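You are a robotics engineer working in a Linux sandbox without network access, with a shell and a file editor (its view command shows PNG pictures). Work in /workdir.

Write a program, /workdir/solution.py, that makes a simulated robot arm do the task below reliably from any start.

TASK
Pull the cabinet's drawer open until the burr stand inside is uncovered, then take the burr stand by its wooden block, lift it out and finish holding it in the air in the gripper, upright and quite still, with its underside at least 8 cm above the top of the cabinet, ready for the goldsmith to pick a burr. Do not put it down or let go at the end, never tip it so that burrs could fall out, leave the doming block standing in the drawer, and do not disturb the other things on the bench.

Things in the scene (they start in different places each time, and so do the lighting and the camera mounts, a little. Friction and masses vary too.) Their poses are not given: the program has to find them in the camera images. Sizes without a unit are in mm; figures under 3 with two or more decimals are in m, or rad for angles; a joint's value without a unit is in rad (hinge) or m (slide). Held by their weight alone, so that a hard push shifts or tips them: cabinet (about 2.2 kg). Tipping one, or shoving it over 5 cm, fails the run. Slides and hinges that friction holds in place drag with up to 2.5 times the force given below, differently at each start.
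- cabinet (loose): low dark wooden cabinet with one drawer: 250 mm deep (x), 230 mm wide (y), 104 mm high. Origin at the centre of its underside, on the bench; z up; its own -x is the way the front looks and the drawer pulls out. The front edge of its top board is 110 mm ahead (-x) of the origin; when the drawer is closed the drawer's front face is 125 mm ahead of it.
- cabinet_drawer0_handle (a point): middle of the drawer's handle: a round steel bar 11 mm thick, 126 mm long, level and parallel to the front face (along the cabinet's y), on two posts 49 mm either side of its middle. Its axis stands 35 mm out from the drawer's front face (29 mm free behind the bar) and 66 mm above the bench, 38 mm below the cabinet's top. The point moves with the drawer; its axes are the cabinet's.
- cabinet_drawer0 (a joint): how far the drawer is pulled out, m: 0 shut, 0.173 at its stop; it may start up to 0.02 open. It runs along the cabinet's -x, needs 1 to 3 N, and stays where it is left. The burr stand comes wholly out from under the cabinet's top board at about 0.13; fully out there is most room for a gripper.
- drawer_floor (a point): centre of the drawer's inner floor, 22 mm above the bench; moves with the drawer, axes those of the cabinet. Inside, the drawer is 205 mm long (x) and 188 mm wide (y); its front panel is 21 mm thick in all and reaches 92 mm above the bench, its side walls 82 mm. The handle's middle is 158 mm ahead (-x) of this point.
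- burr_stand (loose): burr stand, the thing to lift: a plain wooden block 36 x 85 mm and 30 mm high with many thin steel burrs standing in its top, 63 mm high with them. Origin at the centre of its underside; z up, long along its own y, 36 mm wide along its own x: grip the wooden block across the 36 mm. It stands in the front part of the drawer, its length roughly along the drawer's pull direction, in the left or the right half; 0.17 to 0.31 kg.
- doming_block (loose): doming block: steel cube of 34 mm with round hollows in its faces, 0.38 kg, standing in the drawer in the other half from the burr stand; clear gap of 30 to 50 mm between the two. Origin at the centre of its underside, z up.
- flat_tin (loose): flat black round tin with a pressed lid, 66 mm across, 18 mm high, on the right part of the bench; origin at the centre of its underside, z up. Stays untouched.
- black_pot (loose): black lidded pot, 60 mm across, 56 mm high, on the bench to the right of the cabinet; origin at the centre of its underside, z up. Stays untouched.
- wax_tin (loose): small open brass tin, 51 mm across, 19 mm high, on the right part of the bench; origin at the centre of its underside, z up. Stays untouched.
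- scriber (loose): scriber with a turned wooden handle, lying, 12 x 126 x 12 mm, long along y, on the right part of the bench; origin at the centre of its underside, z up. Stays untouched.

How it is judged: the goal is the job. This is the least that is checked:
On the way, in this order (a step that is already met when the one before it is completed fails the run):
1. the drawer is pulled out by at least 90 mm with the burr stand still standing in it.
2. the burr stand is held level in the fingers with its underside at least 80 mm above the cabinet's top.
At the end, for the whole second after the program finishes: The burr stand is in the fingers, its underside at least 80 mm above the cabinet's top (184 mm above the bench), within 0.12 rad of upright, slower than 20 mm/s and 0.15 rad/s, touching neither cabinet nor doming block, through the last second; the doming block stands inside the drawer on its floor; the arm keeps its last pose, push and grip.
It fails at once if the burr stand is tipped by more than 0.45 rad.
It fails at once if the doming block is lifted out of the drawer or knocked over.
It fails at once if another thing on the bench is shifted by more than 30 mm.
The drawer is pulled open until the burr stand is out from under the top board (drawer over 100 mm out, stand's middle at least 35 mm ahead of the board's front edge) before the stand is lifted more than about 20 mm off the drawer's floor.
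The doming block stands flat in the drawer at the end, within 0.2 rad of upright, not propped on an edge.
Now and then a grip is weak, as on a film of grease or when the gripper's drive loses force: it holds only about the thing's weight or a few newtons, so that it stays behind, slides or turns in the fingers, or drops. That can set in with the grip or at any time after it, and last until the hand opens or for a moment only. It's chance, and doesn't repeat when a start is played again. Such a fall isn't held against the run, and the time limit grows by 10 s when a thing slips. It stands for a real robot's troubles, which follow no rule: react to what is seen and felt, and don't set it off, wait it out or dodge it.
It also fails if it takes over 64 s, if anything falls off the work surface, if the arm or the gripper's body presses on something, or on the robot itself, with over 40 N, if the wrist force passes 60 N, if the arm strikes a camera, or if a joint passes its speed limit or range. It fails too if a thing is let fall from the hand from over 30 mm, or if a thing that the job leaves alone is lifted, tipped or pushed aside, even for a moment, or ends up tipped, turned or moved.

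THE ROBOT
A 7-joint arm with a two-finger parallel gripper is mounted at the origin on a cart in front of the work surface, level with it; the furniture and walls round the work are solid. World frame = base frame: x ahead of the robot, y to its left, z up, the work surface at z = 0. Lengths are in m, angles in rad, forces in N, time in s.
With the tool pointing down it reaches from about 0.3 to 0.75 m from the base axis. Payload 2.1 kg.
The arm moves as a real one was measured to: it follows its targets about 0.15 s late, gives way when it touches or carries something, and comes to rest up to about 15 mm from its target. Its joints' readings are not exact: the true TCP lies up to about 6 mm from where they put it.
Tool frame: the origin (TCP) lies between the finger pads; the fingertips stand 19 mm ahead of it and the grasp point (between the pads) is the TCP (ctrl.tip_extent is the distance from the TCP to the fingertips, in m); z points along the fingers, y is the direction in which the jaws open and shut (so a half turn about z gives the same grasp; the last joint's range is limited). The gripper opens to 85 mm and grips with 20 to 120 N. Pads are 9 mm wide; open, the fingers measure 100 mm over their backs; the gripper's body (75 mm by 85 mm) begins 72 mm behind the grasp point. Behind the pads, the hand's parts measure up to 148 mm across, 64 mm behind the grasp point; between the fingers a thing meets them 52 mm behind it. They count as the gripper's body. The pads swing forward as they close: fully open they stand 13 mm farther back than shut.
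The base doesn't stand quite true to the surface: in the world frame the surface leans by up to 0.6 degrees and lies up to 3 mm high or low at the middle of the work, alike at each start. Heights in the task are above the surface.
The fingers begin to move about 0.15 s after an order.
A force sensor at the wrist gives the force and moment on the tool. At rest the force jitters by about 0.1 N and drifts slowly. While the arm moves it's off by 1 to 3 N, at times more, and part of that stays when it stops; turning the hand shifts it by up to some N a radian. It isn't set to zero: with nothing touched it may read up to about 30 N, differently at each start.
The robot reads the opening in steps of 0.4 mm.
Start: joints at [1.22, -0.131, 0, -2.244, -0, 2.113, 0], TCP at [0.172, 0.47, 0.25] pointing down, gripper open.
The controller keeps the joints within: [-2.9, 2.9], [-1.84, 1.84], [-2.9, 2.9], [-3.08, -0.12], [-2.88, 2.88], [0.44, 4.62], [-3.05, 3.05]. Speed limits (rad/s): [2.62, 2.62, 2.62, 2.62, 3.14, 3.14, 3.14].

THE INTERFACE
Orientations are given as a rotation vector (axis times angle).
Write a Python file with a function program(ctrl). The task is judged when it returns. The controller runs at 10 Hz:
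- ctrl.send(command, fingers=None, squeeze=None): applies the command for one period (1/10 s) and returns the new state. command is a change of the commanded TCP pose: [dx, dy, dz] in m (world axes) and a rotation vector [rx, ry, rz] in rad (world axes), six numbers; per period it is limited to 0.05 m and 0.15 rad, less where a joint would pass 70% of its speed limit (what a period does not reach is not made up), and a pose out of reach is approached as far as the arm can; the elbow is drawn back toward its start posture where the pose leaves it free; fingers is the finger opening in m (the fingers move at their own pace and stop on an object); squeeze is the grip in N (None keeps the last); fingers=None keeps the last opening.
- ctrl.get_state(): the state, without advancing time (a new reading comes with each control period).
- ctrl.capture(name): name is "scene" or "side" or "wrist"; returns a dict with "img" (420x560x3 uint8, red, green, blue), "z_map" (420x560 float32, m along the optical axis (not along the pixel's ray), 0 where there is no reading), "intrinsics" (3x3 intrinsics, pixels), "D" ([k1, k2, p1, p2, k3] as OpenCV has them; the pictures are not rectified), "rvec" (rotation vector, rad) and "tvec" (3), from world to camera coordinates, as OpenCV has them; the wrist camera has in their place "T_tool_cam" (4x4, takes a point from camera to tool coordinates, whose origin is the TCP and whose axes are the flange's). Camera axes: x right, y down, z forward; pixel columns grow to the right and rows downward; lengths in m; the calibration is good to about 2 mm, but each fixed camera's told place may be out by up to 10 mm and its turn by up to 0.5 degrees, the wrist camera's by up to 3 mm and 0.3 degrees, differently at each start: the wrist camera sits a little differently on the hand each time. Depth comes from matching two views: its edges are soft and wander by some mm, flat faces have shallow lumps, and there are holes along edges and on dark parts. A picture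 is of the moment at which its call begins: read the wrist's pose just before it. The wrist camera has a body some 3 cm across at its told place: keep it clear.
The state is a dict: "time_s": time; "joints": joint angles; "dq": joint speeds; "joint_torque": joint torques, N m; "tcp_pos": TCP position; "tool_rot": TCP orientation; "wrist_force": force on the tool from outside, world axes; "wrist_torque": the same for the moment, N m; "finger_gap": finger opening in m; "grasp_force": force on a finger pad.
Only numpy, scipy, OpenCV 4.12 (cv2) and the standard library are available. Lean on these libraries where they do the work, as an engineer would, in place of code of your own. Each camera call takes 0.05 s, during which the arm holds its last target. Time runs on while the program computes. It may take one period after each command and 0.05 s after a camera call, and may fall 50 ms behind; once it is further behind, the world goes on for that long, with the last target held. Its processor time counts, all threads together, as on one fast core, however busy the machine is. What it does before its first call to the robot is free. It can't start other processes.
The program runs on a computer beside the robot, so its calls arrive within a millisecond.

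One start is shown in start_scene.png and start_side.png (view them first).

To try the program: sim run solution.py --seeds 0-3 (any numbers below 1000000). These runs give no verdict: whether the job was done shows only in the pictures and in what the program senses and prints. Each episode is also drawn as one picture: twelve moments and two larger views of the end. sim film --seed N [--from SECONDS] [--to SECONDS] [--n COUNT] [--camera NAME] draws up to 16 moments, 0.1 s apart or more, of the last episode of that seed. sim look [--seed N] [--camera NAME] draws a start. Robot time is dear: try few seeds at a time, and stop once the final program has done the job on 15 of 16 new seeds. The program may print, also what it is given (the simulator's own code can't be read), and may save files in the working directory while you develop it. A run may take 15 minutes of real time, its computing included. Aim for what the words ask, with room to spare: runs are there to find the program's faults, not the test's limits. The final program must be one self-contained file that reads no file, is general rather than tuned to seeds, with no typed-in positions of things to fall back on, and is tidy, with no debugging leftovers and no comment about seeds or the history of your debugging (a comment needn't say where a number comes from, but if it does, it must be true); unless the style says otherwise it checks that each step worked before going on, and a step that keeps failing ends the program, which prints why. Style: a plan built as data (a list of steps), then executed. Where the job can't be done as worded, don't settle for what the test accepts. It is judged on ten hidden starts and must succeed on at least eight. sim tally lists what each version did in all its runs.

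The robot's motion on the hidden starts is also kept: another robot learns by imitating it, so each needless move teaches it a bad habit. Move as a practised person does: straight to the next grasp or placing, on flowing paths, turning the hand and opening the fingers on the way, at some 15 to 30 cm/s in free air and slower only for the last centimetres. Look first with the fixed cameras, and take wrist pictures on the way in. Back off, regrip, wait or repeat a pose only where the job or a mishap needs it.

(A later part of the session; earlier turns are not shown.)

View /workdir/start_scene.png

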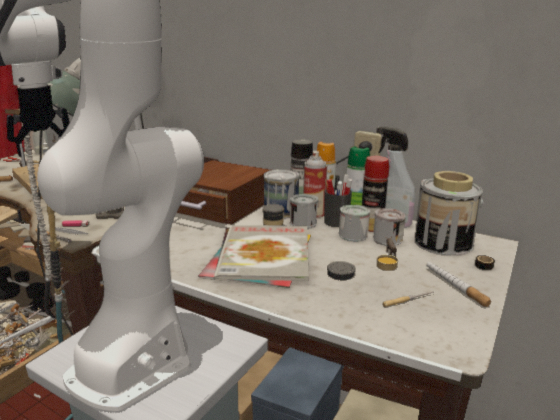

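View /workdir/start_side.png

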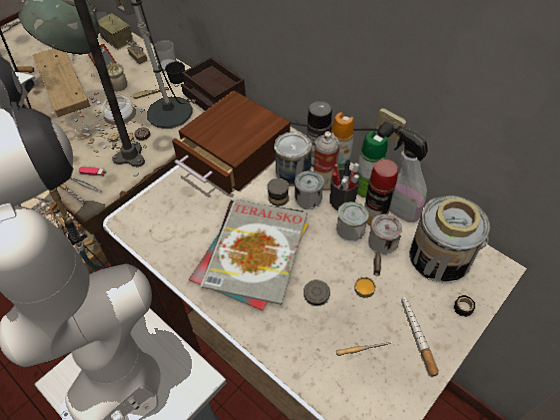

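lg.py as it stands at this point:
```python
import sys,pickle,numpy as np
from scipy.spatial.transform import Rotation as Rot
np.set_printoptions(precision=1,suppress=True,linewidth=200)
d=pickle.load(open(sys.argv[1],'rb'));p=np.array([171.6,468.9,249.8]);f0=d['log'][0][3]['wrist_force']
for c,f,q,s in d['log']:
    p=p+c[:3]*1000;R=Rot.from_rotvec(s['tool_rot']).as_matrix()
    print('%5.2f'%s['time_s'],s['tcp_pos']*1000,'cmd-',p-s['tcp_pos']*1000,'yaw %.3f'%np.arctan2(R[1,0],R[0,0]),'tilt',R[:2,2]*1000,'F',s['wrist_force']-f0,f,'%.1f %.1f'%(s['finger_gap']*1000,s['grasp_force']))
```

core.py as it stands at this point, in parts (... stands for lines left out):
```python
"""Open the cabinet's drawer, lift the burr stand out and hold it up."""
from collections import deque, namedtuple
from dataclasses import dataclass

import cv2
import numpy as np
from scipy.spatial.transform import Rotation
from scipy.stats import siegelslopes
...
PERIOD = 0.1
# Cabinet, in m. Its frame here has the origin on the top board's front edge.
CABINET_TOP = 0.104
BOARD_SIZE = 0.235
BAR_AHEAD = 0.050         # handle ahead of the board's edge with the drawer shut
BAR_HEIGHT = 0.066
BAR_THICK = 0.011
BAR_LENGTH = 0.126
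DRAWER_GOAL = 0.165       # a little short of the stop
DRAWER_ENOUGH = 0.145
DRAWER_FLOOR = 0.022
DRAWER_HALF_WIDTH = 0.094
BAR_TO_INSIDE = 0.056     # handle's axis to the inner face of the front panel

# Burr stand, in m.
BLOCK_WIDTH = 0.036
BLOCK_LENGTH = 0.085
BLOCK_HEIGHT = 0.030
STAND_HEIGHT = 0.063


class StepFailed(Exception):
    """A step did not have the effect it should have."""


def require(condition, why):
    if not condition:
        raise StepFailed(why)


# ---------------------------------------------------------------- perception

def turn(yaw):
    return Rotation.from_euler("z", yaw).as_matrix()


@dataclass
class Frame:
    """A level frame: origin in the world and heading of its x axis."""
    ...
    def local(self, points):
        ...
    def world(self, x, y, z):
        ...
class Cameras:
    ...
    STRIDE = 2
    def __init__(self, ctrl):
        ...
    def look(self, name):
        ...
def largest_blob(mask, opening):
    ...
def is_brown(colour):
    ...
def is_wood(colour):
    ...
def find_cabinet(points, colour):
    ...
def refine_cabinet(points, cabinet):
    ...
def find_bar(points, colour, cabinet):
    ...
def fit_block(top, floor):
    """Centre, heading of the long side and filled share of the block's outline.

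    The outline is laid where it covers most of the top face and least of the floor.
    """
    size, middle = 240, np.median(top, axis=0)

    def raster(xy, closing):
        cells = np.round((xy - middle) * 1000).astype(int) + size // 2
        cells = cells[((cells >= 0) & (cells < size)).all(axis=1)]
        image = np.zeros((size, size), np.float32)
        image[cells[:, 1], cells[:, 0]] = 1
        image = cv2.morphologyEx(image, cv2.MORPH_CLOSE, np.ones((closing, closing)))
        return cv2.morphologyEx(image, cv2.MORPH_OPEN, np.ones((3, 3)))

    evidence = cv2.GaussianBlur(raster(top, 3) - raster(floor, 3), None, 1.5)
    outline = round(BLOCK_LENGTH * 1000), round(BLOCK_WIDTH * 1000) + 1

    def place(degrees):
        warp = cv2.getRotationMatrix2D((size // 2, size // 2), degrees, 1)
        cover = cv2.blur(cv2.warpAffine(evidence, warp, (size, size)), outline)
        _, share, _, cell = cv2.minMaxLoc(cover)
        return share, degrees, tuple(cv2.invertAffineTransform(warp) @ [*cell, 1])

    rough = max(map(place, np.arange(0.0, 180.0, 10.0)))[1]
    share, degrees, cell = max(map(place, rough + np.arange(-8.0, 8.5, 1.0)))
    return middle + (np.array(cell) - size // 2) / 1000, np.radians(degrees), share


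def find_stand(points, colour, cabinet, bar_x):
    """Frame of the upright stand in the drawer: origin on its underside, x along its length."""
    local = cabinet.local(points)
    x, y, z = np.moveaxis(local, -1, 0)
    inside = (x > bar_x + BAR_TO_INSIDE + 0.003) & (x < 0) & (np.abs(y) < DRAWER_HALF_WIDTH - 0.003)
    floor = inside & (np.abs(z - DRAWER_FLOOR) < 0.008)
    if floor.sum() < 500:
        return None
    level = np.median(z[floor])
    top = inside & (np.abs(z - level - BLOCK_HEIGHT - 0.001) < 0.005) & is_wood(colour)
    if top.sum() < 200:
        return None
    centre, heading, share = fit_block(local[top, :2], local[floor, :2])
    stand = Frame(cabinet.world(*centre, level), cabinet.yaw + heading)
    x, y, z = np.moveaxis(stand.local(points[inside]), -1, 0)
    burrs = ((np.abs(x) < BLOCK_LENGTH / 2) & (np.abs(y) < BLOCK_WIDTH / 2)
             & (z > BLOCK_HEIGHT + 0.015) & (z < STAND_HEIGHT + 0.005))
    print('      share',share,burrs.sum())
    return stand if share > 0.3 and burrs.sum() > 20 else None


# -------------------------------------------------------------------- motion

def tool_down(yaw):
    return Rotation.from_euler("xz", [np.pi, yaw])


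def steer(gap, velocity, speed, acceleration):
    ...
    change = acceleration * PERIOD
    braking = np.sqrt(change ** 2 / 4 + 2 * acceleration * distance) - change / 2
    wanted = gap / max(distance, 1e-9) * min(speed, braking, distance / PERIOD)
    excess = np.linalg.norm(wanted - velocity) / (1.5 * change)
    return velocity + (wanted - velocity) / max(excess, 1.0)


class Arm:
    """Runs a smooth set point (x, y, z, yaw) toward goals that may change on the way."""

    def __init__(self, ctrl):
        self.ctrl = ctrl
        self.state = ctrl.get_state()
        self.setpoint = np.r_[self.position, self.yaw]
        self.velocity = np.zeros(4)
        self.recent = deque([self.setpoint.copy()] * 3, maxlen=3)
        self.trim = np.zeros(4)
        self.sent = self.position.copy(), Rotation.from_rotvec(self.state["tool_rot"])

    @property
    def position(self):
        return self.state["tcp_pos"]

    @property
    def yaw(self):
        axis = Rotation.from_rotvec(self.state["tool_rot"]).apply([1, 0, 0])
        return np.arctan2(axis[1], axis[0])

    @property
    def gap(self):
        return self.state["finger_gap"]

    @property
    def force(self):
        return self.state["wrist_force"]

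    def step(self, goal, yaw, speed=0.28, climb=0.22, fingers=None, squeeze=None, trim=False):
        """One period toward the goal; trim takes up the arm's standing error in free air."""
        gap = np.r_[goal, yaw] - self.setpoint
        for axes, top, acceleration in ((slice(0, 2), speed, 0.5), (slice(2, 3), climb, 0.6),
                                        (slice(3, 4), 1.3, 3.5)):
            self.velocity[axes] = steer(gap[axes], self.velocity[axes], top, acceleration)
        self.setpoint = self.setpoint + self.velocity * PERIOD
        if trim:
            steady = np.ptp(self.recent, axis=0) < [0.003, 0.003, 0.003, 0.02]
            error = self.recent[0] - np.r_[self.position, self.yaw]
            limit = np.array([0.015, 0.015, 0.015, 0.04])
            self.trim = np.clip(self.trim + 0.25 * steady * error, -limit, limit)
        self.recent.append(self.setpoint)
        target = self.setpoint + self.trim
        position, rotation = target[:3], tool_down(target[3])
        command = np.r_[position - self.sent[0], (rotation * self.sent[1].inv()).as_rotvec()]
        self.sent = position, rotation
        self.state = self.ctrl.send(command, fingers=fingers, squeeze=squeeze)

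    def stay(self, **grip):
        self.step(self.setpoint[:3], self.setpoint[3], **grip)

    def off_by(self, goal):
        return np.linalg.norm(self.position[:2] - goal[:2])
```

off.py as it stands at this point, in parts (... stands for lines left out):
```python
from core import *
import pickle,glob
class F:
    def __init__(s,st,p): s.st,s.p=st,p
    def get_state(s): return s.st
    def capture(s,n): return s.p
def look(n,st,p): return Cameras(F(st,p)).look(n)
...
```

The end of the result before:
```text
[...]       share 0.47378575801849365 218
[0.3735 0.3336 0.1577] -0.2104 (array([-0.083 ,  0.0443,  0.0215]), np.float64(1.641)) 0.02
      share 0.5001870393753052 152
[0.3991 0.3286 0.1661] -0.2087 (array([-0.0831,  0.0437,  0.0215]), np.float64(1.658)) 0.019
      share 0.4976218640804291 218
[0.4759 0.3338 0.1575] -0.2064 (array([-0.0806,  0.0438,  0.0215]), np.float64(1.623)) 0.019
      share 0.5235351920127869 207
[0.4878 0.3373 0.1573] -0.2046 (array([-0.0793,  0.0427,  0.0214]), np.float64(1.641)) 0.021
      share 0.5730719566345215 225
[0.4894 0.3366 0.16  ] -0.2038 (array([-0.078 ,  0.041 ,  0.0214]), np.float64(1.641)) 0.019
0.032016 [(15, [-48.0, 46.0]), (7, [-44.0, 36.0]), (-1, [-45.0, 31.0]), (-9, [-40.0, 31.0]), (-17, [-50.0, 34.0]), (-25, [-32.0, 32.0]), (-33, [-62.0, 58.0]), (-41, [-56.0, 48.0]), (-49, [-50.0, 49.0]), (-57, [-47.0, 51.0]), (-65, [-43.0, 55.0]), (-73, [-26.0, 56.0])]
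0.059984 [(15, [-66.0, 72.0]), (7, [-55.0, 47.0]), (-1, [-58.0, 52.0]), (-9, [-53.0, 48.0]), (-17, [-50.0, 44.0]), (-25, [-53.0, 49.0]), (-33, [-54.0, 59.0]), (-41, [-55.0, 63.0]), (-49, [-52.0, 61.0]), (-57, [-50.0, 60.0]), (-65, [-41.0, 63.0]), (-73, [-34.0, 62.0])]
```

```bash
cd /workdir; python3 - <<'E'
s=open('core.py').read()
s=s.replace("    print('      share',share,burrs.sum())\n","").replace("size, middle = 240,","size, middle = 160,")
s=s.replace("DRAWER_GOAL = 0.165 ","DRAWER_GOAL = 0.166 ")
s=s.replace('''STAND_HEIGHT = 0.063
''','''STAND_HEIGHT = 0.063

# Grasps. Heights are the TCP's, in m; squeezes are in N.
BAR_GRIP_HEIGHT = BAR_HEIGHT + 0.009
BAR_OPENING = 0.032
BAR_SQUEEZE = 20
BLOCK_GRIP_HEIGHT = 0.026  # above the stand's underside
BLOCK_OPENING = 0.054
BLOCK_SQUEEZE = 70
CLEAR_HEIGHT = 0.120      # the fingertips pass over the front panel and the burrs
LEAST_HEIGHT = CABINET_TOP + 0.080
HOLD_HEIGHT = LEAST_HEIGHT + 0.030
BUMP_FORCE = 12
MAX_FAILURES = 3
''')
s=s.replace('''# -------------------------------------------------------------------- motion''','''def measure_hold(points, hand):
    """Height of the held block's top over the TCP and its slope along the block, or None."""
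    x, y, z = hand.local(points).reshape(-1, 3).T
    between = (np.abs(y) < 0.012) & (z > -0.022) & (z < 0.03)
    x, z = x[between], z[between]
    slices = [(at, z[np.abs(x - at) < 0.003]) for at in np.arange(-0.030, 0.031, 0.006)]
    # The lower readings of a slice are the wood between the burrs.
    profile = [(at, np.percentile(heights, 25)) for at, heights in slices if len(heights) > 30]
    if len(profile) < 5:
        return None
    along, height = np.transpose(profile)
    slope, middle = siegelslopes(height, along)
    return middle, slope


# -------------------------------------------------------------------- motion''')
a=s.index('class Arm:')
s=s[:a]+'''class Arm:
    """Runs a smooth set point (x, y, z, yaw) toward goals that may change on the way."""

    def __init__(self, ctrl):
        self.ctrl = ctrl
        self.state = ctrl.get_state()
        self.setpoint = np.r_[self.position, self.yaw]
        self.velocity = np.zeros(4)
        self.recent = deque([self.setpoint] * 3, maxlen=3)
        self.trim = np.zeros(4)
        self.tilt_trim = np.zeros(3)
        self.sent = self.position.copy(), self.rotation

    @property
    def position(self):
        return self.state["tcp_pos"]

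    @property
    def rotation(self):
        return Rotation.from_rotvec(self.state["tool_rot"])

    @property
    def yaw(self):
        axis = self.rotation.apply([1, 0, 0])
        return np.arctan2(axis[1], axis[0])

    @property
    def tilt(self):
        """Rotation vector that would make the tool point straight down."""
        return np.cross(self.rotation.apply([0, 0, 1]), [0, 0, -1])

    @property
    def bound_for(self):
        """Where the TCP will be once it has caught up with what was sent."""
        return self.position + (self.setpoint - self.recent[0])[:3]

    @property
    def gap(self):
        return self.state["finger_gap"]

    @property
    def force(self):
        return self.state["wrist_force"]

    def step(self, goal, yaw, speed=0.28, climb=0.2, trim=True, **grip):
        """One period toward the goal; trim takes up the arm's standing error in free air."""
        gap = np.r_[goal, yaw] - self.setpoint
        for axes, top, acceleration in ((slice(0, 2), speed, 0.45), (slice(2, 3), climb, 0.5),
                                        (slice(3, 4), 1.3, 3.0)):
            self.velocity[axes] = steer(gap[axes], self.velocity[axes], top, acceleration)
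        self.setpoint = self.setpoint + self.velocity * PERIOD
        if trim:
            steady = np.ptp(self.recent, axis=0) < [0.003, 0.003, 0.003, 0.02]
            error = self.recent[0] - np.r_[self.position, self.yaw]
            limit = np.array([0.015, 0.015, 0.015, 0.04])
            self.trim = np.clip(self.trim + 0.2 * steady * error, -limit, limit)
            self.tilt_trim = np.clip(self.tilt_trim + 0.15 * self.tilt, -0.04, 0.04)
        self.recent.append(self.setpoint)
        target = self.setpoint + self.trim
        position = target[:3]
        rotation = Rotation.from_rotvec(self.tilt_trim) * tool_down(target[3])
        command = np.r_[position - self.sent[0], (rotation * self.sent[1].inv()).as_rotvec()]
        self.sent = position, rotation
        self.state = self.ctrl.send(command, **grip)

    def stay(self, **grip):
        self.step(self.setpoint[:3], self.setpoint[3], trim=False, **grip)

    def drop_trim(self):
        """Takes the position trim into the set point, for a move in contact."""
        self.setpoint = self.setpoint + np.r_[self.trim[:3], 0]
        self.recent.extend([self.setpoint] * 3)
        self.trim[:3] = 0

    def close(self, squeeze):
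        """Closes the fingers until they stand still."""
        opening = self.gap
        for _ in range(15):
            before = self.gap
            self.stay(fingers=0.0, squeeze=squeeze)
            if self.gap < opening - 0.004 and before - self.gap < 0.001:
                return
            if self.state["grasp_force"] > 0.8 * squeeze:
                return

    def open(self, opening):
        """Opens the fingers until they are nearly there."""
        for _ in range(15):
            if self.gap > opening - 0.005:
                return
            self.stay(fingers=opening)
        raise StepFailed("the fingers do not open")


# ------------------------------------------------------------------- the job

class Job:
    """What is known of the scene, and the actions that the plan is made of."""

    def __init__(self, ctrl):
        self.arm = Arm(ctrl)
        self.cameras = Cameras(ctrl)
        self.cabinet = None
        self.bar_x = -BAR_AHEAD
        self.stand = None
        self.grip_height = None
        self.hold = None
        self.sag = 0.0

    # Looking

    def see_bar(self):
        points, colour = self.cameras.look("wrist")
        self.cabinet = refine_cabinet(points, self.cabinet) or self.cabinet
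        bar = find_bar(points, colour, self.cabinet)
        if bar is None:
            return False
        self.bar_x, bar_y = bar
        if bar_y is not None:
            self.cabinet = Frame(self.cabinet.world(0, bar_y, 0), self.cabinet.yaw)
        return True

    def see_stand(self, picture=None):
        stand = find_stand(*(picture or self.cameras.look("wrist")), self.cabinet, self.bar_x)
        if stand is None:
            return False
        # Of the two headings that give the same grasp, take the one nearer the hand's.
        stand.yaw += np.pi * round((self.arm.yaw - 0.4 - stand.yaw) / np.pi)
        self.stand = stand
        return True

    def see_hold(self):
        hand = Frame(self.arm.position, self.arm.yaw)
        return measure_hold(self.cameras.look("wrist")[0], hand)

    # Shared moves

    def bar_grasp(self):
        return Frame(self.cabinet.world(self.bar_x, 0, BAR_GRIP_HEIGHT),
                     self.cabinet.yaw + np.pi / 2)

    def stand_grasp(self):
        return Frame(self.stand.world(0, 0, BLOCK_GRIP_HEIGHT), self.stand.yaw)

    def reach(self, grasp, see, opening, leeway):
        """Arcs over and down onto grasp(), which see() corrects with pictures on the way.

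        leeway is how far off the fingers may be sideways when they go down.
        """
        arm = self.arm
        picture_at = [0.10, 0.05, 0.02]
        seen, force_before = False, None
        for _ in range(80):
            miss = grasp().local(arm.position)
            distance = np.hypot(*miss[:2])
            due = [mark for mark in picture_at if distance < mark]
            if force_before is None and (due or not (seen or picture_at)):
                picture_at = picture_at[len(due):]
                seen = see() or seen
            goal = grasp()
            clear = self.cabinet.origin[2] + CLEAR_HEIGHT
            coming = goal.local(arm.bound_for)
            lined_up = (abs(coming[0]) < leeway and abs(coming[1]) < 0.005 and distance < 0.03
                        and abs(arm.yaw - goal.yaw) < 0.08)
            if force_before is None and seen and lined_up:
                force_before = arm.force
            if force_before is not None:
                require(np.linalg.norm(arm.force - force_before) < BUMP_FORCE,
                        "the hand met something on the way down")
                if miss[2] < 0.006:
                    require(abs(miss[1]) < 0.008, "the fingers came down off centre")
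                    return
                arm.step(goal.origin, goal.yaw, climb=0.13, fingers=opening)
            elif arm.bound_for[2] < clear - 0.005 and arm.position[2] < clear - 0.015:
                arm.step(np.r_[arm.setpoint[:2], clear + 0.025], arm.setpoint[3])
            else:
                height = min(clear + 0.012 + 0.4 * distance, max(arm.setpoint[2], clear + 0.025))
                arm.step(np.r_[goal.origin[:2], height], goal.yaw, fingers=opening)
        raise StepFailed("could not line up with it" if seen else "the wrist camera does not see it")

    def rise(self, height):
        """Straight up to this height over the bench."""
        arm = self.arm
        goal = np.r_[arm.setpoint[:2], self.cabinet.origin[2] + height]
        for _ in range(25):
            if arm.position[2] > goal[2] - 0.01:
                return
            arm.step(goal, arm.setpoint[3])

    # Steps

    def locate_cabinet(self):
        self.cabinet = find_cabinet(*self.cameras.look("side"))
        require(self.cabinet, "no cabinet top in the side camera's picture")

    def reach_handle(self):
        self.reach(self.bar_grasp, self.see_bar, BAR_OPENING, leeway=0.02)

    def grip_handle(self):
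        self.arm.close(BAR_SQUEEZE)
        require(abs(self.arm.gap - BAR_THICK) < 0.005, "the handle is not between the fingers")

    def pull_drawer(self):
        arm = self.arm
        arm.drop_trim()
        _, y, z = self.cabinet.local(arm.setpoint[:3])
        end = -BAR_AHEAD - DRAWER_GOAL
        goal = self.cabinet.world(end, y, z)
        force_before = arm.force
        for _ in range(40):
            arm.step(goal, arm.setpoint[3], speed=0.16, trim=False)
            self.bar_x = self.cabinet.local(arm.position)[0]
            require(abs(arm.gap - BAR_THICK) < 0.006, "the handle slipped from the fingers")
            blocked = np.linalg.norm(arm.force - force_before) > 1.7 * BUMP_FORCE
            if blocked:
                arm.step(arm.position, arm.setpoint[3], trim=False)
            if blocked or self.bar_x < end + 0.005 or np.allclose(arm.recent[0][:3], goal):
                break
        require(-self.bar_x - BAR_AHEAD > DRAWER_ENOUGH, "the drawer does not come out")

    def release_handle(self):
        self.arm.open(BAR_OPENING)
        picture = self.cameras.look("wrist")
        bar = find_bar(*picture, self.cabinet)
        require(bar and -bar[0] - BAR_AHEAD > DRAWER_ENOUGH, "the drawer is not seen to be open")
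        self.bar_x = bar[0]
        self.stand = None
        self.see_stand(picture)

    def locate_stand(self):
        """If the stand is not known yet, rises and moves over the drawer until it shows."""
        arm = self.arm
        above = self.cabinet.world((self.bar_x + BAR_TO_INSIDE) / 2, 0, CLEAR_HEIGHT + 0.04)
        if self.stand is None:
            self.rise(CLEAR_HEIGHT + 0.02)
        for _ in range(8):
            if self.stand is not None or self.see_stand():
                return
            for _ in range(2):
                arm.step(above, arm.setpoint[3])
        raise StepFailed("no upright burr stand is seen in the drawer")

    def reach_stand(self):
        self.reach(self.stand_grasp, self.see_stand, BLOCK_OPENING, leeway=0.006)

    def grip_stand(self):
        self.arm.close(BLOCK_SQUEEZE)
        self.grip_height, self.sag = self.arm.setpoint[2], 0.0
        require(self.has_block(), "the block is not between the fingers")
        self.hold = self.see_hold()
        require(self.hold, "the block is not seen between the fingers")

    def has_block(self):
        return abs(self.arm.gap - BLOCK_WIDTH) < 0.006

    def check_hold(self):
        """Fails if the stand has slid or turned in the fingers; returns its underside's height."""
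        hold = self.see_hold()
        require(hold, "the stand slid out of the grip")
        self.sag = max(self.hold[0] - hold[0], 0.0)
        require(self.sag < 0.004, "the stand slid in the fingers")
        require(abs(hold[1]) < 0.08, "the stand turned in the fingers")
        return self.arm.position[2] + hold[0] - BLOCK_HEIGHT - self.cabinet.origin[2]

    def lift_stand(self):
        arm = self.arm
        goal = np.r_[arm.setpoint[:2], self.cabinet.origin[2] + HOLD_HEIGHT + BLOCK_GRIP_HEIGHT]
        for count in range(1, 40):
            arm.step(goal, arm.setpoint[3], climb=0.18)
            require(self.has_block(), "the stand dropped from the fingers")
            if arm.position[2] > goal[2] - 0.008:
                return
            if count % 3 == 0:
                self.check_hold()
        raise StepFailed("the arm does not reach the holding height")

    def hold_still(self):
        arm = self.arm
        for _ in range(20):
            before = arm.position, arm.rotation
            arm.stay()
            require(self.has_block(), "the stand dropped from the fingers")
            if (np.linalg.norm(arm.position - before[0]) < 0.006 * PERIOD
                    and (arm.rotation * before[1].inv()).magnitude() < 0.04 * PERIOD):
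                require(self.check_hold() > LEAST_HEIGHT + 0.01, "the stand hangs too low")
                return
        raise StepFailed("the arm does not come to rest")

    # Recoveries

    def wait_a_moment(self):
        self.arm.stay()

    def back_off_handle(self):
        self.arm.open(BAR_OPENING)
        self.rise(CLEAR_HEIGHT + 0.02)

    def back_off_stand(self):
        self.arm.open(BLOCK_OPENING)
        self.stand = None

    def set_stand_back(self):
        """Lowers the stand to where it stood, if it is still in the fingers, and lets go."""
        arm = self.arm
        goal = np.r_[arm.setpoint[:2], self.grip_height + self.sag]
        force_before = arm.force
        for _ in range(40):
            landed = arm.position[2] < goal[2] + 0.003 or arm.force[2] - force_before[2] > 7
            if landed or not self.has_block():
                break
            slow = arm.setpoint[2] < goal[2] + 0.04
            arm.step(goal, arm.setpoint[3], climb=0.07 if slow else 0.2)
        self.back_off_stand()


# When a step fails, its recovery is run and the plan goes on at the step named by resume.
Step = namedtuple("Step", "name action recovery resume")

PLAN = [
    Step("locate cabinet", Job.locate_cabinet, Job.wait_a_moment, "locate cabinet"),
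    Step("reach handle", Job.reach_handle, Job.back_off_handle, "reach handle"),
    Step("grip handle", Job.grip_handle, Job.back_off_handle, "reach handle"),
    Step("pull drawer", Job.pull_drawer, Job.back_off_handle, "reach handle"),
    Step("release handle", Job.release_handle, Job.back_off_handle, "reach handle"),
    Step("locate stand", Job.locate_stand, Job.wait_a_moment, "locate stand"),
    Step("reach stand", Job.reach_stand, Job.back_off_stand, "locate stand"),
    Step("grip stand", Job.grip_stand, Job.back_off_stand, "locate stand"),
    Step("lift stand", Job.lift_stand, Job.set_stand_back, "locate stand"),
    Step("hold still", Job.hold_still, Job.set_stand_back, "locate stand"),
]


def program(ctrl):
    job = Job(ctrl)
    names = [step.name for step in PLAN]
    failures = Counter()
    index = 0
    while index < len(PLAN):
        step = PLAN[index]
        try:
            step.action(job)
            index += 1
        except StepFailed as why:
            failures[step.name] += 1
            print(f"{job.arm.state['time_s']:.1f} s: '{step.name}' failed: {why}")
            if failures[step.name] > MAX_FAILURES:
                print(f"Giving up: '{step.name}' keeps failing.")
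                return
            step.recovery(job)
            index = names.index(step.resume)
    print("Done: the burr stand is held upright and still above the cabinet.")
'''
s=s.replace("import deque, namedtuple","import Counter, deque, namedtuple")
s=s.replace('''            self.stay(fingers=opening)
        raise StepFailed("the fingers do not open")''','''            self.stay(fingers=opening)''')
open('solution.py','w').write(s)
E
cat >> rec.py <<'E'

def _wrap(name,fmt):
    f=getattr(Job,name)
    def g(self,*a):
        r=f(self,*a);print('  %.2f'%self.arm.state['time_s'],name,fmt(self,r));return r
    setattr(Job,name,g)
_r=lambda v:np.round(v,4).tolist()
_wrap('see_bar',lambda j,r:(r,_r(j.bar_grasp().origin),_r(j.cabinet.yaw),_r(j.bar_x)))
_wrap('see_stand',lambda j,r:r and (_r(j.cabinet.local(j.stand.origin)),_r(j.stand.yaw-j.cabinet.yaw),'bar',_r(j.bar_x),'room',_r(j.cabinet.local(j.stand.origin)[0]-j.bar_x-BAR_TO_INSIDE)))
_wrap('see_hold',lambda j,r:(r and _r(r),_r(j.arm.position),_r(j.arm.tilt[:2]),_r(j.arm.gap),round(j.arm.state['grasp_force'])))
E
sed -i 's/from core import/from solution import/' off.py; mkdir -p old; mv data/run* old/; cat solution.py rec.py > dev.py; sim run dev.py --seeds 3-5
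```

```text
seed 3: ran (10.7 s)
  peaks (forces smoothed over 0.04 s; joint_speed as a share of its limit): {'wrist_N': 7.62, 'joint_speed': 0.35}
  printed:
      1.45 see_bar (True, [0.5281, 0.3473, 0.0792], -0.0446, -0.0634)
      1.60 see_bar (True, [0.5286, 0.3467, 0.079], -0.0421, -0.0634)
      1.75 see_bar (True, [0.5287, 0.3468, 0.0789], -0.0432, -0.0632)
      4.60 see_stand False
      5.25 see_stand ([-0.0739, -0.0354, 0.0219], 1.5708, 'bar', -0.2153, 'room', 0.0854)
      5.80 see_stand ([-0.0732, -0.0353, 0.0219], 1.5708, 'bar', -0.2153, 'room', 0.0861)
      6.05 see_stand ([-0.0732, -0.0405, 0.0215], 1.5708, 'bar', -0.2153, 'room', 0.0861)
      7.50 see_hold ([0.0052, 0.0139], [0.5196, 0.3075, 0.0503], [0.0103, -0.0057], 0.0331, 72)
      7.85 see_hold ([0.0051, 0.0211], [0.5238, 0.3106, 0.0562], [0.0017, 0.0034], 0.0331, 72)
      8.20 see_hold ([0.0051, 0.0386], [0.5263, 0.3135, 0.1119], [-0.0159, 0.0168], 0.0331, 72)
      8.55 see_hold ([0.0052, 0.0426], [0.5174, 0.3099, 0.1659], [-0.0182, 0.0037], 0.0331, 72)
      8.90 see_hold ([0.0052, 0.0484], [0.5146, 0.3091, 0.2188], [-0.0213, -0.0036], 0.0331, 72)
      9.35 see_hold ([0.0052, 0.0363], [0.5135, 0.3065, 0.2376], [-0.0113, -0.0091], 0.0331, 72)
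    Done: the burr stand is held upright and still above the cabinet.
    saved data/run_1799219502_5473759.pkl
seed 4: stopped at 20.30 s: the program stopped with an error, or used up its computing time (20.3 s)
  peaks (forces smoothed over 0.04 s; joint_speed as a share of its limit): {'wrist_N': 13.59, 'joint_speed': 0.27}
  printed:
    Traceback (most recent call last):
      File "/workdir/dev.py", line 626, in program
        pickle.dump(dict(log=w.log,pics=w.pics,extra=w.extra),open(f,'wb'))
        ~~~~~~~~~~~^^^^^^^^^^^^^^^^^^^^^^^^^^^^^^^^^^^^^^^^^^^^^^^^^^^^^^^^
    OSError: [Errno 27] File too large
      1.45 see_bar (True, [0.554, 0.3592, 0.0746], -0.1419, -0.0564)
      1.70 see_bar (True, [0.5545, 0.3583, 0.0744], -0.1472, -0.0557)
      4.65 see_stand False
      5.30 see_stand ([-0.0821, -0.0353, 0.0217], 1.5708, 'bar', -0.216, 'room', 0.0778)
      5.85 see_stand ([-0.0819, -0.0348, 0.0216], 1.5708, 'bar', -0.216, 'room', 0.078)
      6.10 see_stand ([-0.0819, -0.036, 0.0214], 1.5708, 'bar', -0.216, 'room', 0.078)
      6.35 see_stand ([-0.0823, -0.0357, 0.0212], 1.5708, 'bar', -0.216, 'room', 0.0777)
      8.00 see_hold ([0.0041, 0.003], [0.5252, 0.3284, 0.0465], [0.0052, -0.0057], 0.0339, 58)
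      8.35 see_hold ([-0.0005, 0.0224], [0.5293, 0.3312, 0.0524], [-0.0029, 0.0034], 0.0353, 20)
    8.3 s: 'lift stand' failed: the stand slid in the fingers
      9.30 see_stand ([-0.0725, -0.0305, 0.0209], 1.5708, 'bar', -0.216, 'room', 0.0875)
      9.30 see_stand ([-0.0726, -0.0302, 0.0209], 1.5708, 'bar', -0.216, 'room', 0.0873)
    10.9 s: 'grip stand' failed: the block is not between the fingers
      12.00 see_stand False
      12.25 see_stand False
      12.50 see_stand False
      12.75 see_stand False
      13.00 see_stand False
      13.25 see_stand False
      13.50 see_stand False
      13.75 see_stand False
    14.0 s: 'locate stand' failed: no upright burr stand is seen in the drawer
      14.10 see_stand False
      14.35 see_stand False
      14.60 see_stand False
      14.85 see_stand False
      15.10 see_stand False
      15.35 see_stand False
      15.60 see_stand False
      15.85 see_stand False
    16.1 s: 'locate stand' failed: no upright burr stand is seen in the drawer
      16.20 see_stand False
      16.45 see_stand False
      16.70 see_stand False
      16.95 see_stand False
      17.20 see_stand False
      17.45 see_stand False
      17.70 see_stand False
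      17.95 see_stand False
    18.2 s: 'locate stand' failed: no upright burr stand is seen in the drawer
      18.30 see_stand False
      18.55 see_stand False
      18.80 see_stand False
      19.05 see_stand False
      19.30 see_stand False
      19.55 see_stand False
      19.80 see_stand False
      20.05 see_stand False
    20.3 s: 'locate stand' failed: no upright burr stand is seen in the drawer
    Giving up: 'locate stand' keeps failing.
    saved data/run_1799219543_13477189.pkl
seed 5: ran (10.45 s)
  peaks (forces smoothed over 0.04 s; joint_speed as a share of its limit): {'wrist_N': 8.36, 'joint_speed': 0.32}
  printed:
      1.45 see_bar (True, [0.5553, 0.3431, 0.0771], -0.0808, -0.051)
      1.70 see_bar (True, [0.5561, 0.3438, 0.0769], -0.0753, -0.0508)
      4.75 see_stand ([-0.0938, 0.0466, 0.0216], 1.4137, 'bar', -0.215, 'room', 0.0652)
      5.60 see_stand ([-0.0929, 0.0469, 0.022], 1.4137, 'bar', -0.215, 'room', 0.066)
      5.85 see_stand ([-0.0935, 0.047, 0.022], 1.4137, 'bar', -0.215, 'room', 0.0655)
      6.00 see_stand ([-0.0935, 0.0466, 0.0219], 1.4137, 'bar', -0.215, 'room', 0.0655)
      7.25 see_hold ([0.0056, 0.0055], [0.5187, 0.3935, 0.0471], [0.0136, -0.0047], 0.0339, 57)
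      7.60 see_hold ([0.0056, 0.0229], [0.523, 0.3972, 0.0534], [0.0041, 0.0044], 0.0331, 72)
      7.95 see_hold ([0.0056, 0.0362], [0.5263, 0.4009, 0.1091], [-0.0142, 0.0185], 0.0331, 72)
      8.30 see_hold ([0.0055, 0.0324], [0.518, 0.396, 0.1628], [-0.0121, 0.0058], 0.0331, 72)
      8.65 see_hold ([0.0055, 0.0322], [0.5153, 0.3937, 0.2157], [-0.01, 0.0012], 0.0331, 72)
      9.10 see_hold ([0.0055, 0.0219], [0.5141, 0.3918, 0.2341], [-0.0022, -0.0048], 0.0331, 72)
    Done: the burr stand is held upright and still above the cabinet.
    saved data/run_1799219502_2498096.pkl
seed 3 drawn, picture: /workdir/pics/film_15_3.png
seed 4 drawn, picture: /workdir/pics/film_15_4.png
seed 5 drawn, picture: /workdir/pics/film_15_5.png
3 run
```

```bash
cd /workdir; sim film --seed 4 --from 7.6 --to 12.1 --n 16 --camera wrist; python3 lg.py data/run_1799219502_5473759.pkl; ls -la data
```

View /workdir/pics/film_15_3.png

```text
picture: /workdir/pics/part_0_4.png
 0.15 [171.6 468.9 249.8] cmd- [ 6.5 -1.9  0. ] yaw 1.220 tilt [-0.4 -1. ] F [0. 0. 0.] 0.032 85.4 0.0
 0.25 [173.  468.4 249.8] cmd- [18.  -5.1  0. ] yaw 1.233 tilt [-0.8 -0.9] F [-1.5  0.7 -0.5] 0.032 79.5 0.0
 0.35 [180.9 465.4 249.8] cmd- [29.6 -7.7  0. ] yaw 1.283 tilt [-2.4 -0.3] F [-1.9  0.6 -1. ] 0.032 64.4 0.0
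 0.45 [197.4 458.6 249.8] cmd- [39.  -8.5  0. ] yaw 1.347 tilt [-5.3  1. ] F [-1.7  0.3 -0.6] 0.032 49.3 0.0
 0.55 [221.2 449.3 250.3] cmd- [42.1 -7.  -0.5] yaw 1.404 tilt [-7.8  4.1] F [-0.5  0.5  0.5] 0.032 34.6 0.0
 0.65 [248.7 439.8 251.2] cmd- [41.6 -5.2 -1.5] yaw 1.439 tilt [-8.3  8.3] F [-0.   0.1  0.2] 0.032 32.0 0.0
 0.75 [275.9 431.3 251.6] cmd- [41.2 -4.5 -2.2] yaw 1.457 tilt [-7.3 11.6] F [-0.1  0.1  0.3] 0.032 32.0 0.0
 0.85 [302.1 423.8 251.3] cmd- [42.  -4.8 -5.8] yaw 1.468 tilt [-4.5 12.9] F [-0.3  1.5 -0.3] 0.032 32.0 0.0
 0.95 [327.9 416.  249.3] cmd- [ 43.1  -4.7 -12.1] yaw 1.479 tilt [-1.3 10.7] F [-0.3  0.4  0.3] 0.032 32.0 0.0
 1.05 [353.8 407.  244. ] cmd- [ 44.   -3.5 -16.1] yaw 1.488 tilt [1.3 3.9] F [-0.6  0.7 -0.6] 0.032 32.0 0.0
 1.15 [380.8 397.7 235.1] cmd- [ 43.9  -2.  -17.3] yaw 1.496 tilt [ 6.3 -4.1] F [-0.8  0.4 -0.1] 0.032 32.0 0.0
 1.25 [408.2 388.4 224.5] cmd- [ 43.4  -0.5 -17.2] yaw 1.502 tilt [ 12.6 -13.3] F [-0.7 -0.   0.3] 0.032 32.0 0.0
 1.35 [434.8 380.2 213.6] cmd- [ 43.7   0.  -17.2] yaw 1.506 tilt [ 15. -18.] F [-0.7 -0.2  0.7] 0.032 32.0 0.0
 1.45 [461.  372.3 203. ] cmd- [ 40.7   1.2 -17.6] yaw 1.507 tilt [ 14.3 -18.7] F [ 0.6 -0.1  0.2] 0.032 32.0 0.0
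 1.60 [494.7 362.1 187.2] cmd- [ 23.8   2.2 -11. ] yaw 1.507 tilt [  8.9 -18.2] F [ 0.6 -1.   0.4] 0.032 32.0 0.0
 1.75 [513.2 355.8 175.7] cmd- [ 15.5  -1.2 -13.5] yaw 1.526 tilt [  2.7 -20.2] F [ 0.6 -0.2  0.3] 0.032 32.0 0.0
 1.90 [523.4 347.7 164.8] cmd- [  9.   -0.7 -14.4] yaw 1.536 tilt [ -2.2 -20.8] F [-0.1 -0.5 -0.6] 0.032 32.0 0.0
 2.00 [527.8 342.4 156.6] cmd- [  3.6   1.8 -15.4] yaw 1.538 tilt [ -5.5 -20.9] F [-0.3  0.1  0.5] 0.032 32.0 0.0
 2.10 [530.  338.7 146.8] cmd- [ -1.3   8.1 -18.6] yaw 1.539 tilt [ -8.3 -19.7] F [-0.6 -0.6  0.2] 0.032 32.0 0.0
 2.20 [528.5 338.7 135.3] cmd- [  0.3   9.7 -20.1] yaw 1.539 tilt [-10.4 -16.9] F [-0.3  0.1 -0.2] 0.032 32.0 0.0
 2.30 [525.4 342.1 122.4] cmd- [  4.    7.5 -20.2] yaw 1.543 tilt [-10.6 -13.3] F [-0.2  0.1 -0.1] 0.032 32.0 0.0
 2.40 [524.1 344.6 109.1] cmd- [  5.9   5.8 -19.9] yaw 1.545 tilt [ -9.  -10.5] F [-1.   0.2  0.9] 0.032 32.0 0.0
 2.50 [524.8 345.2  96. ] cmd- [  6.1   5.7 -15.1] yaw 1.544 tilt [-6.8 -8.5] F [-0.7 -0.2 -0.5] 0.032 32.0 0.0
 2.60 [526.4 345.1  84.7] cmd- [ 5.3  6.1 -6.5] yaw 1.541 tilt [-4.8 -6.9] F [-0.3  0.3 -1.4] 0.032 32.0 0.0
 2.70 [527.9 345.1  77.8] cmd- [3.8 6.1 0.3] yaw 1.540 tilt [-2.6 -4.6] F [-0.5  0.3 -1.7] 0.0 32.0 0.0
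 2.80 [528.5 345.7  76.5] cmd- [3.2 5.5 1.7] yaw 1.539 tilt [-1.5 -1. ] F [-0.6 -0.5 -0.3] 0.0 26.1 0.0
 2.90 [529.  346.7  76.9] cmd- [2.7 4.5 1.2] yaw 1.539 tilt [-1.   2.4] F [-0.8  0.   0.6] 0.0 11.0 0.7
 3.00 [529.2 346.8  76.9] cmd- [2.5 4.4 1.2] yaw 1.538 tilt [-1.9  4.2] F [-2.  -1.5  2.5] 0.0 8.8 22.2
 3.10 [529.3 346.8  76.9] cmd- [-4.3  4.7  1.2] yaw 1.537 tilt [-3.1  6. ] F [-1.5 -2.4  3.4] None 8.8 22.3
 3.20 [529.  347.   76.8] cmd- [-17.5   5.1   1.3] yaw 1.537 tilt [-4.2  7.3] F [ 2.2 -3.6  3. ] None 8.8 22.2
 3.30 [525.1 347.6  76.7] cmd- [-29.6   5.2   1.4] yaw 1.539 tilt [-6.5  8.9] F [ 3.4 -4.6  4.7] None 8.8 22.4
 3.40 [514.  350.   76.7] cmd- [-34.5   3.5   1.4] yaw 1.539 tilt [-11.4  13. ] F [ 2.6 -4.4  4.7] None 8.8 22.5
 3.50 [497.4 352.7  76.7] cmd- [-33.9   1.5   1.4] yaw 1.540 tilt [-16.9  15.3] F [ 1.8 -4.   4.6] None 8.8 22.6
 3.60 [479.1 354.8  76.8] cmd- [-31.5   0.1   1.4] yaw 1.540 tilt [-20.5  15.6] F [ 0.9 -3.2  4.7] None 8.8 22.7
 3.70 [461.3 356.1  76.8] cmd- [-29.7  -0.5   1.3] yaw 1.540 tilt [-22.1  15.6] F [ 1.5 -2.7  4. ] None 8.8 22.6
 3.80 [444.6 357.2  76.8] cmd- [-29.   -1.    1.3] yaw 1.540 tilt [-22.   16.4] F [ 1.8 -1.7  4. ] None 8.8 22.6
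 3.90 [428.4 358.3  76.8] cmd- [-28.8  -1.4   1.3] yaw 1.539 tilt [-21.4  17.3] F [ 1.8 -2.   4.4] None 8.8 22.6
 4.00 [412.4 359.4  76.9] cmd- [-25.2  -1.9   1.3] yaw 1.539 tilt [-20.8  17.8] F [ 1.7 -2.1  4.4] None 8.8 22.6
 4.10 [397.4 360.4  76.9] cmd- [-18.1  -2.6   1.2] yaw 1.539 tilt [-20.3  18.5] F [ 0.6 -0.9  3.6] None 8.8 22.6
 4.20 [385.6 361.1  77. ] cmd- [-9.3 -3.2  1.2] yaw 1.539 tilt [-19.3  20. ] F [0.9 0.3 2.3] None 8.8 22.5
 4.30 [378.9 361.5  77. ] cmd- [-2.6 -3.6  1.1] yaw 1.538 tilt [-17.4  22.6] F [0.  1.3 1.6] None 8.8 22.4
 4.40 [377.4 361.6  77. ] cmd- [-1.1 -3.7  1.1] yaw 1.537 tilt [-14.7  25.3] F [-0.5  1.7  1.9] 0.032 8.8 22.4
 4.50 [377.2 361.4  76.8] cmd- [-0.9 -3.4  1.3] yaw 1.537 tilt [-14.7  25.2] F [-0.4  0.2  0.5] 0.032 15.1 0.0
 4.60 [375.9 360.1  75.5] cmd- [ 0.5 -2.1  2.6] yaw 1.537 tilt [-17.   22.8] F [-0.4 -0.2  0.1] 0.032 29.8 0.0
 4.75 [375.3 359.4  75. ] cmd- [ 1.1 -1.9 11.2] yaw 1.538 tilt [-17.9  21.4] F [-0.2  0.2 -0.1] None 32.0 0.0
 4.85 [376.2 359.9  76.9] cmd- [ 0.4 -2.7 24.2] yaw 1.538 tilt [-13.7  22.5] F [-0.9  0.6 -1.8] None 32.0 0.0
 4.95 [379.4 362.2  85.4] cmd- [-2.8 -5.4 34.2] yaw 1.538 tilt [ 0.2 30.2] F [-1.3  0.5 -1.5] None 32.0 0.0
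 5.05 [382.  364.3 101.4] cmd- [-6.  -8.3 31.6] yaw 1.537 tilt [11.8 36.5] F [ 0.  -0.  -1.1] None 32.0 0.0
 5.15 [382.2 364.4 120.8] cmd- [-7.3 -9.6 20.7] yaw 1.535 tilt [16.1 37.5] F [-0.   0.4  0.5] None 32.0 0.0
 5.25 [380.2 362.3 136.3] cmd- [-6.5 -8.9  8.1] yaw 1.533 tilt [15.8 34.6] F [-0.4 -0.5  1.2] None 32.0 0.0
 5.40 [377.2 358.9 145.1] cmd- [ 2.1 -8.4  4.3] yaw 1.530 tilt [11.1 25.9] F [-0.5  0.   0.8] 0.054 32.0 0.0
 5.50 [377.  357.4 145.1] cmd- [ 15.1 -11.4   4.3] yaw 1.530 tilt [ 8.8 21.4] F [-1.3  0.6 -1. ] 0.054 37.9 0.0
 5.60 [382.9 353.6 147.5] cmd- [ 28.5 -13.9   1.9] yaw 1.522 tilt [11.4 18.6] F [-1.7  0.7 -0.3] 0.054 52.6 0.0
 5.70 [397.8 346.1 151.8] cmd- [ 39.2 -14.8  -2.1] yaw 1.509 tilt [17.5 17.2] F [-2.1  1.5  0.7] 0.054 54.1 0.0
 5.80 [420.5 335.9 154.8] cmd- [ 39.9 -12.3  -5.8] yaw 1.502 tilt [22.6 16.2] F [-1.2  0.2 -0.1] 0.054 54.1 0.0
 5.95 [456.9 320.7 154. ] cmd- [22.9 -3.4 -6.1] yaw 1.500 tilt [25.2  7.6] F [ 1.4 -0.9  0.4] 0.054 54.1 0.0
 6.05 [471.9 316.6 150.4] cmd- [22.9 -4.1 -3.5] yaw 1.506 tilt [22.3  0.3] F [-0.7 -0.2  0.2] 0.054 54.1 0.0
 6.20 [492.  312.2 147.4] cmd- [13.1 -5.9 -0.9] yaw 1.516 tilt [19.2 -8.1] F [ 0.1 -0.4  0. ] 0.054 54.1 0.0
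 6.30 [501.1 308.4 146.3] cmd- [10.4 -5.9 -6.9] yaw 1.521 tilt [ 16.  -12.8] F [-0.4  0.5  0.3] 0.054 54.1 0.0
 6.40 [508.5 303.2 143.8] cmd- [  5.1  -2.1 -17.5] yaw 1.526 tilt [ 13.4 -16.3] F [0.5 0.7 0.5] 0.054 54.1 0.0
 6.50 [511.2 297.5 135.5] cmd- [  2.3   3.6 -22.1] yaw 1.529 tilt [  3.5 -24.1] F [-0.1 -0.1  0.9] 0.054 54.1 0.0
 6.60 [509.1 294.  122. ] cmd- [  5.3   9.2 -21.7] yaw 1.532 tilt [-14.1 -34.7] F [-0.2 -0.2  0.9] 0.054 54.1 0.0
 6.70 [507.8 294.9 107.7] cmd- [  8.1  10.9 -20.3] yaw 1.534 tilt [-22.1 -37.9] F [-0.7  0.5 -0.4] 0.054 54.1 0.0
 6.80 [508.1 298.   94. ] cmd- [  9.6  10.2 -19.7] yaw 1.536 tilt [-22.6 -35.8] F [-0.5  0.1 -0.7] 0.054 54.1 0.0
 6.90 [509.6 300.8  81.2] cmd- [ 10.    9.1 -19.8] yaw 1.536 tilt [-20.3 -31.6] F [-0.4  0.4 -0.7] 0.054 54.1 0.0
 7.00 [511.5 302.6  68.6] cmd- [  9.5   8.5 -16. ] yaw 1.534 tilt [-17.3 -26.8] F [-0.   0.1 -0.2] 0.054 54.1 0.0
 7.10 [513.5 303.6  57.3] cmd- [ 8.6  8.3 -8. ] yaw 1.533 tilt [-14.5 -22.3] F [-0.1  0.4 -0.9] 0.054 54.1 0.0
 7.20 [515.7 304.7  50.1] cmd- [ 6.4  7.2 -0.7] yaw 1.531 tilt [-11.5 -18. ] F [-0.3  0.2 -1. ] 0.0 54.1 0.0
 7.30 [517.4 305.7  48.3] cmd- [4.7 6.2 1.1] yaw 1.531 tilt [ -9.4 -15.2] F [-0.3  0.2 -1. ] 0.0 48.2 0.0
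 7.40 [518.8 306.9  49.5] cmd- [ 3.3  5.  -0.2] yaw 1.530 tilt [ -6.8 -12.1] F [-2.9 -1.3  3.5] 0.0 33.9 54.5
 7.50 [519.6 307.5  50.3] cmd- [ 2.4  4.4 -0.9] yaw 1.530 tilt [ -5.7 -10.3] F [-0.7 -0.2 -2.1] 0.0 33.1 72.0
 7.65 [519.3 307.8  49.9] cmd- [2.2 4.  7.2] yaw 1.530 tilt [-6.9 -9.4] F [-0.5 -0.2 -1.1] None 33.1 72.1
 7.75 [520.1 308.3  50.6] cmd- [ 1.   3.3 21.5] yaw 1.530 tilt [-5.6 -8. ] F [-0.8 -0.  -2.8] None 33.1 72.1
 7.85 [523.8 310.6  56.2] cmd- [-3.3  0.7 33.9] yaw 1.530 tilt [ 3.4 -1.7] F [-0.8 -0.6 -3.2] None 33.1 72.1
 8.00 [528.9 314.   78.4] cmd- [-9.8 -3.6 29.7] yaw 1.529 tilt [19.5 11.2] F [-0.7  0.2 -1.6] None 33.1 72.1
 8.10 [528.4 314.1  94.7] cmd- [-11.6  -5.1  31.4] yaw 1.529 tilt [19.7 14.3] F [-0.1  0.2 -2. ] None 33.1 72.1
 8.20 [526.3 313.5 111.9] cmd- [-11.9  -6.   32.2] yaw 1.528 tilt [16.8 15.9] F [-1.  -0.1 -2.2] None 33.1 72.1
 8.35 [522.1 311.8 138.1] cmd- [-9.5 -5.6 24. ] yaw 1.528 tilt [11.4 17.7] F [ 0.   0.2 -0.6] None 33.1 72.1
 8.45 [519.3 310.5 151.4] cmd- [-7.7 -5.4 28.7] yaw 1.528 tilt [ 7.5 18. ] F [-0.6 -0.  -2. ] None 33.1 72.1
 8.55 [517.4 309.9 165.9] cmd- [-6.3 -5.5 32.2] yaw 1.528 tilt [ 3.7 18.2] F [-0.2 -0.1 -2.6] None 33.1 72.1
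 8.70 [516.3 309.7 191.7] cmd- [-5.3 -6.  24.4] yaw 1.529 tilt [ 1.5 20.7] F [-0.3  0.4 -0.8] None 33.1 72.1
 8.80 [515.1 309.2 205.3] cmd- [-3.9 -6.  24.6] yaw 1.529 tilt [-1.2 21.1] F [-0.9  0.3 -1.8] None 33.1 72.1
 8.90 [514.6 309.1 218.8] cmd- [-3.  -6.4 19.9] yaw 1.529 tilt [-3.6 21.3] F [-0.3 -0.2 -2. ] None 33.1 72.1
 9.05 [514.4 308.5 234.6] cmd- [-2.4 -6.3  7.4] yaw 1.531 tilt [-5.2 19.8] F [-0.4  0.8 -1. ] None 33.1 72.1
 9.15 [514.  307.8 237.7] cmd- [-1.5 -5.9  4.3] yaw 1.532 tilt [-7.2 16.8] F [-0.2  0.1 -1.3] None 33.1 72.1
 9.25 [513.7 306.9 237.7] cmd- [-1.1 -5.   4.3] yaw 1.534 tilt [-8.6 13.2] F [-0.9  0.2 -1.8] None 33.1 72.1
 9.35 [513.5 306.5 237.6] cmd- [-0.9 -4.6  4.5] yaw 1.535 tilt [-9.1 11.3] F [-0.9  0.3 -1.7] None 33.1 72.1
total 181556
drwxr-xr-x 2 agent agent     4096 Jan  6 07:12 .
drwxr-xr-x 5 agent agent     4096 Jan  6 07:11 ..
-rw-r--r-- 1 agent agent 14846956 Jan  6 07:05 probe_1799219119180.pkl
-rw-r--r-- 1 agent agent 14846956 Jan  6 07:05 probe_1799219119431.pkl
-rw-r--r-- 1 agent agent 14846956 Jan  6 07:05 probe_1799219123449.pkl
-rw-r--r-- 1 agent agent 21468530 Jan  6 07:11 run_1799219502_2498096.pkl
-rw-r--r-- 1 agent agent 23117142 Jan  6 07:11 run_1799219502_5473759.pkl
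-rw-r--r-- 1 agent agent 67108864 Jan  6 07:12 run_1799219543_13477189.pkl
-rw-r--r-- 1 agent agent  4941313 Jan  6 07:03 start_1799218995642.pkl
-rw-r--r-- 1 agent agent  4941313 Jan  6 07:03 start_1799218996436.pkl
-rw-r--r-- 1 agent agent  4941313 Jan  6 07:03 start_1799218997080.pkl
-rw-r--r-- 1 agent agent  4941313 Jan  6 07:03 start_1799218997361.pkl
-rw-r--r-- 1 agent agent  4941313 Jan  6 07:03 start_1799219003311.pkl
-rw-r--r-- 1 agent agent  4941313 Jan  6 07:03 start_1799219003849.pkl
```

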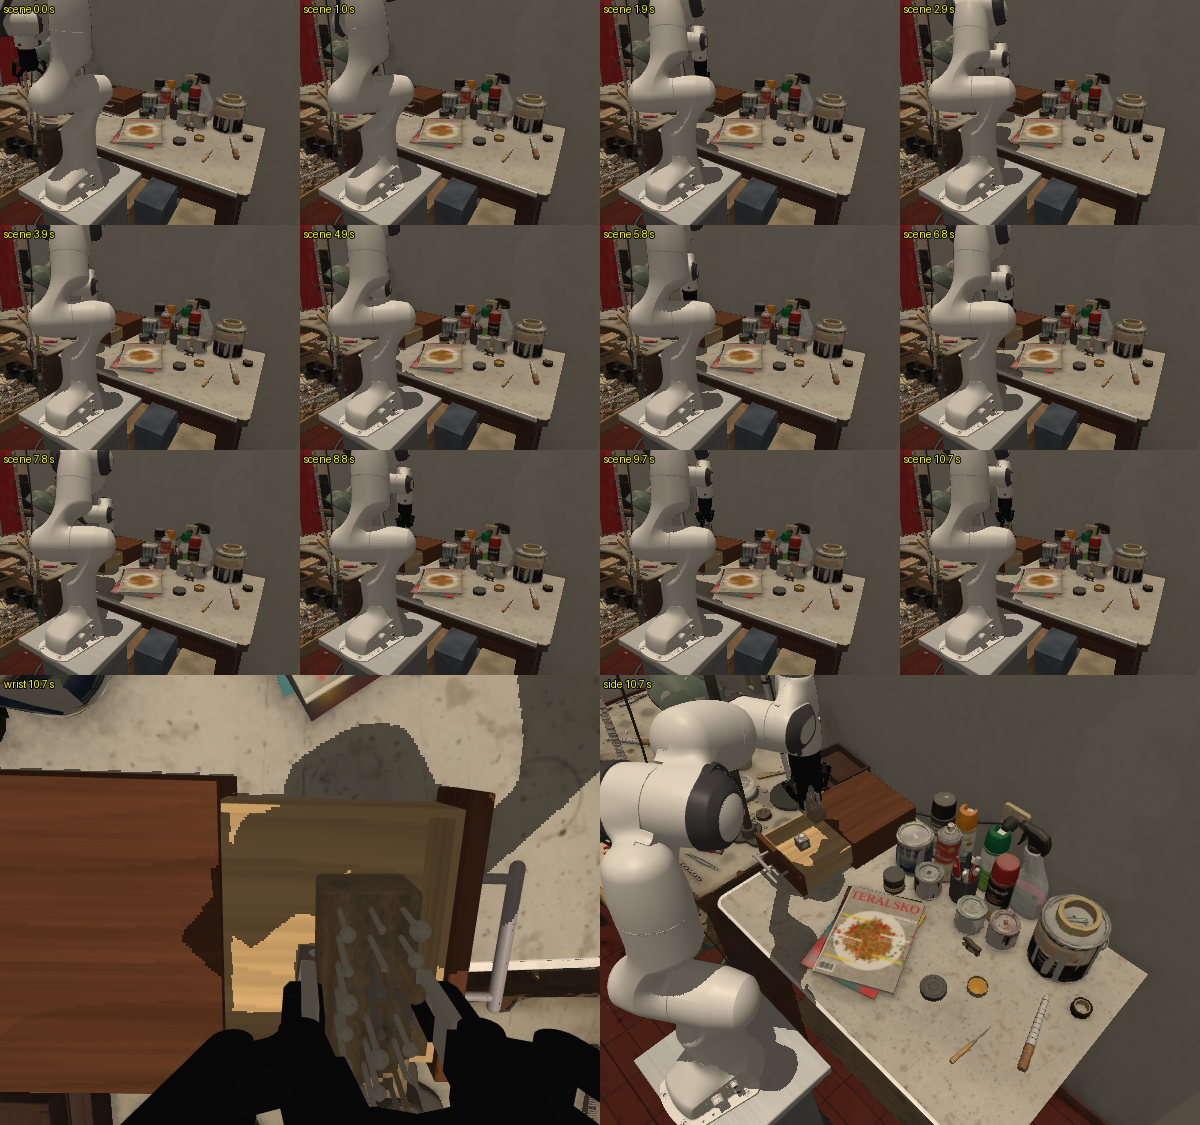

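View /workdir/pics/part_0_4.png

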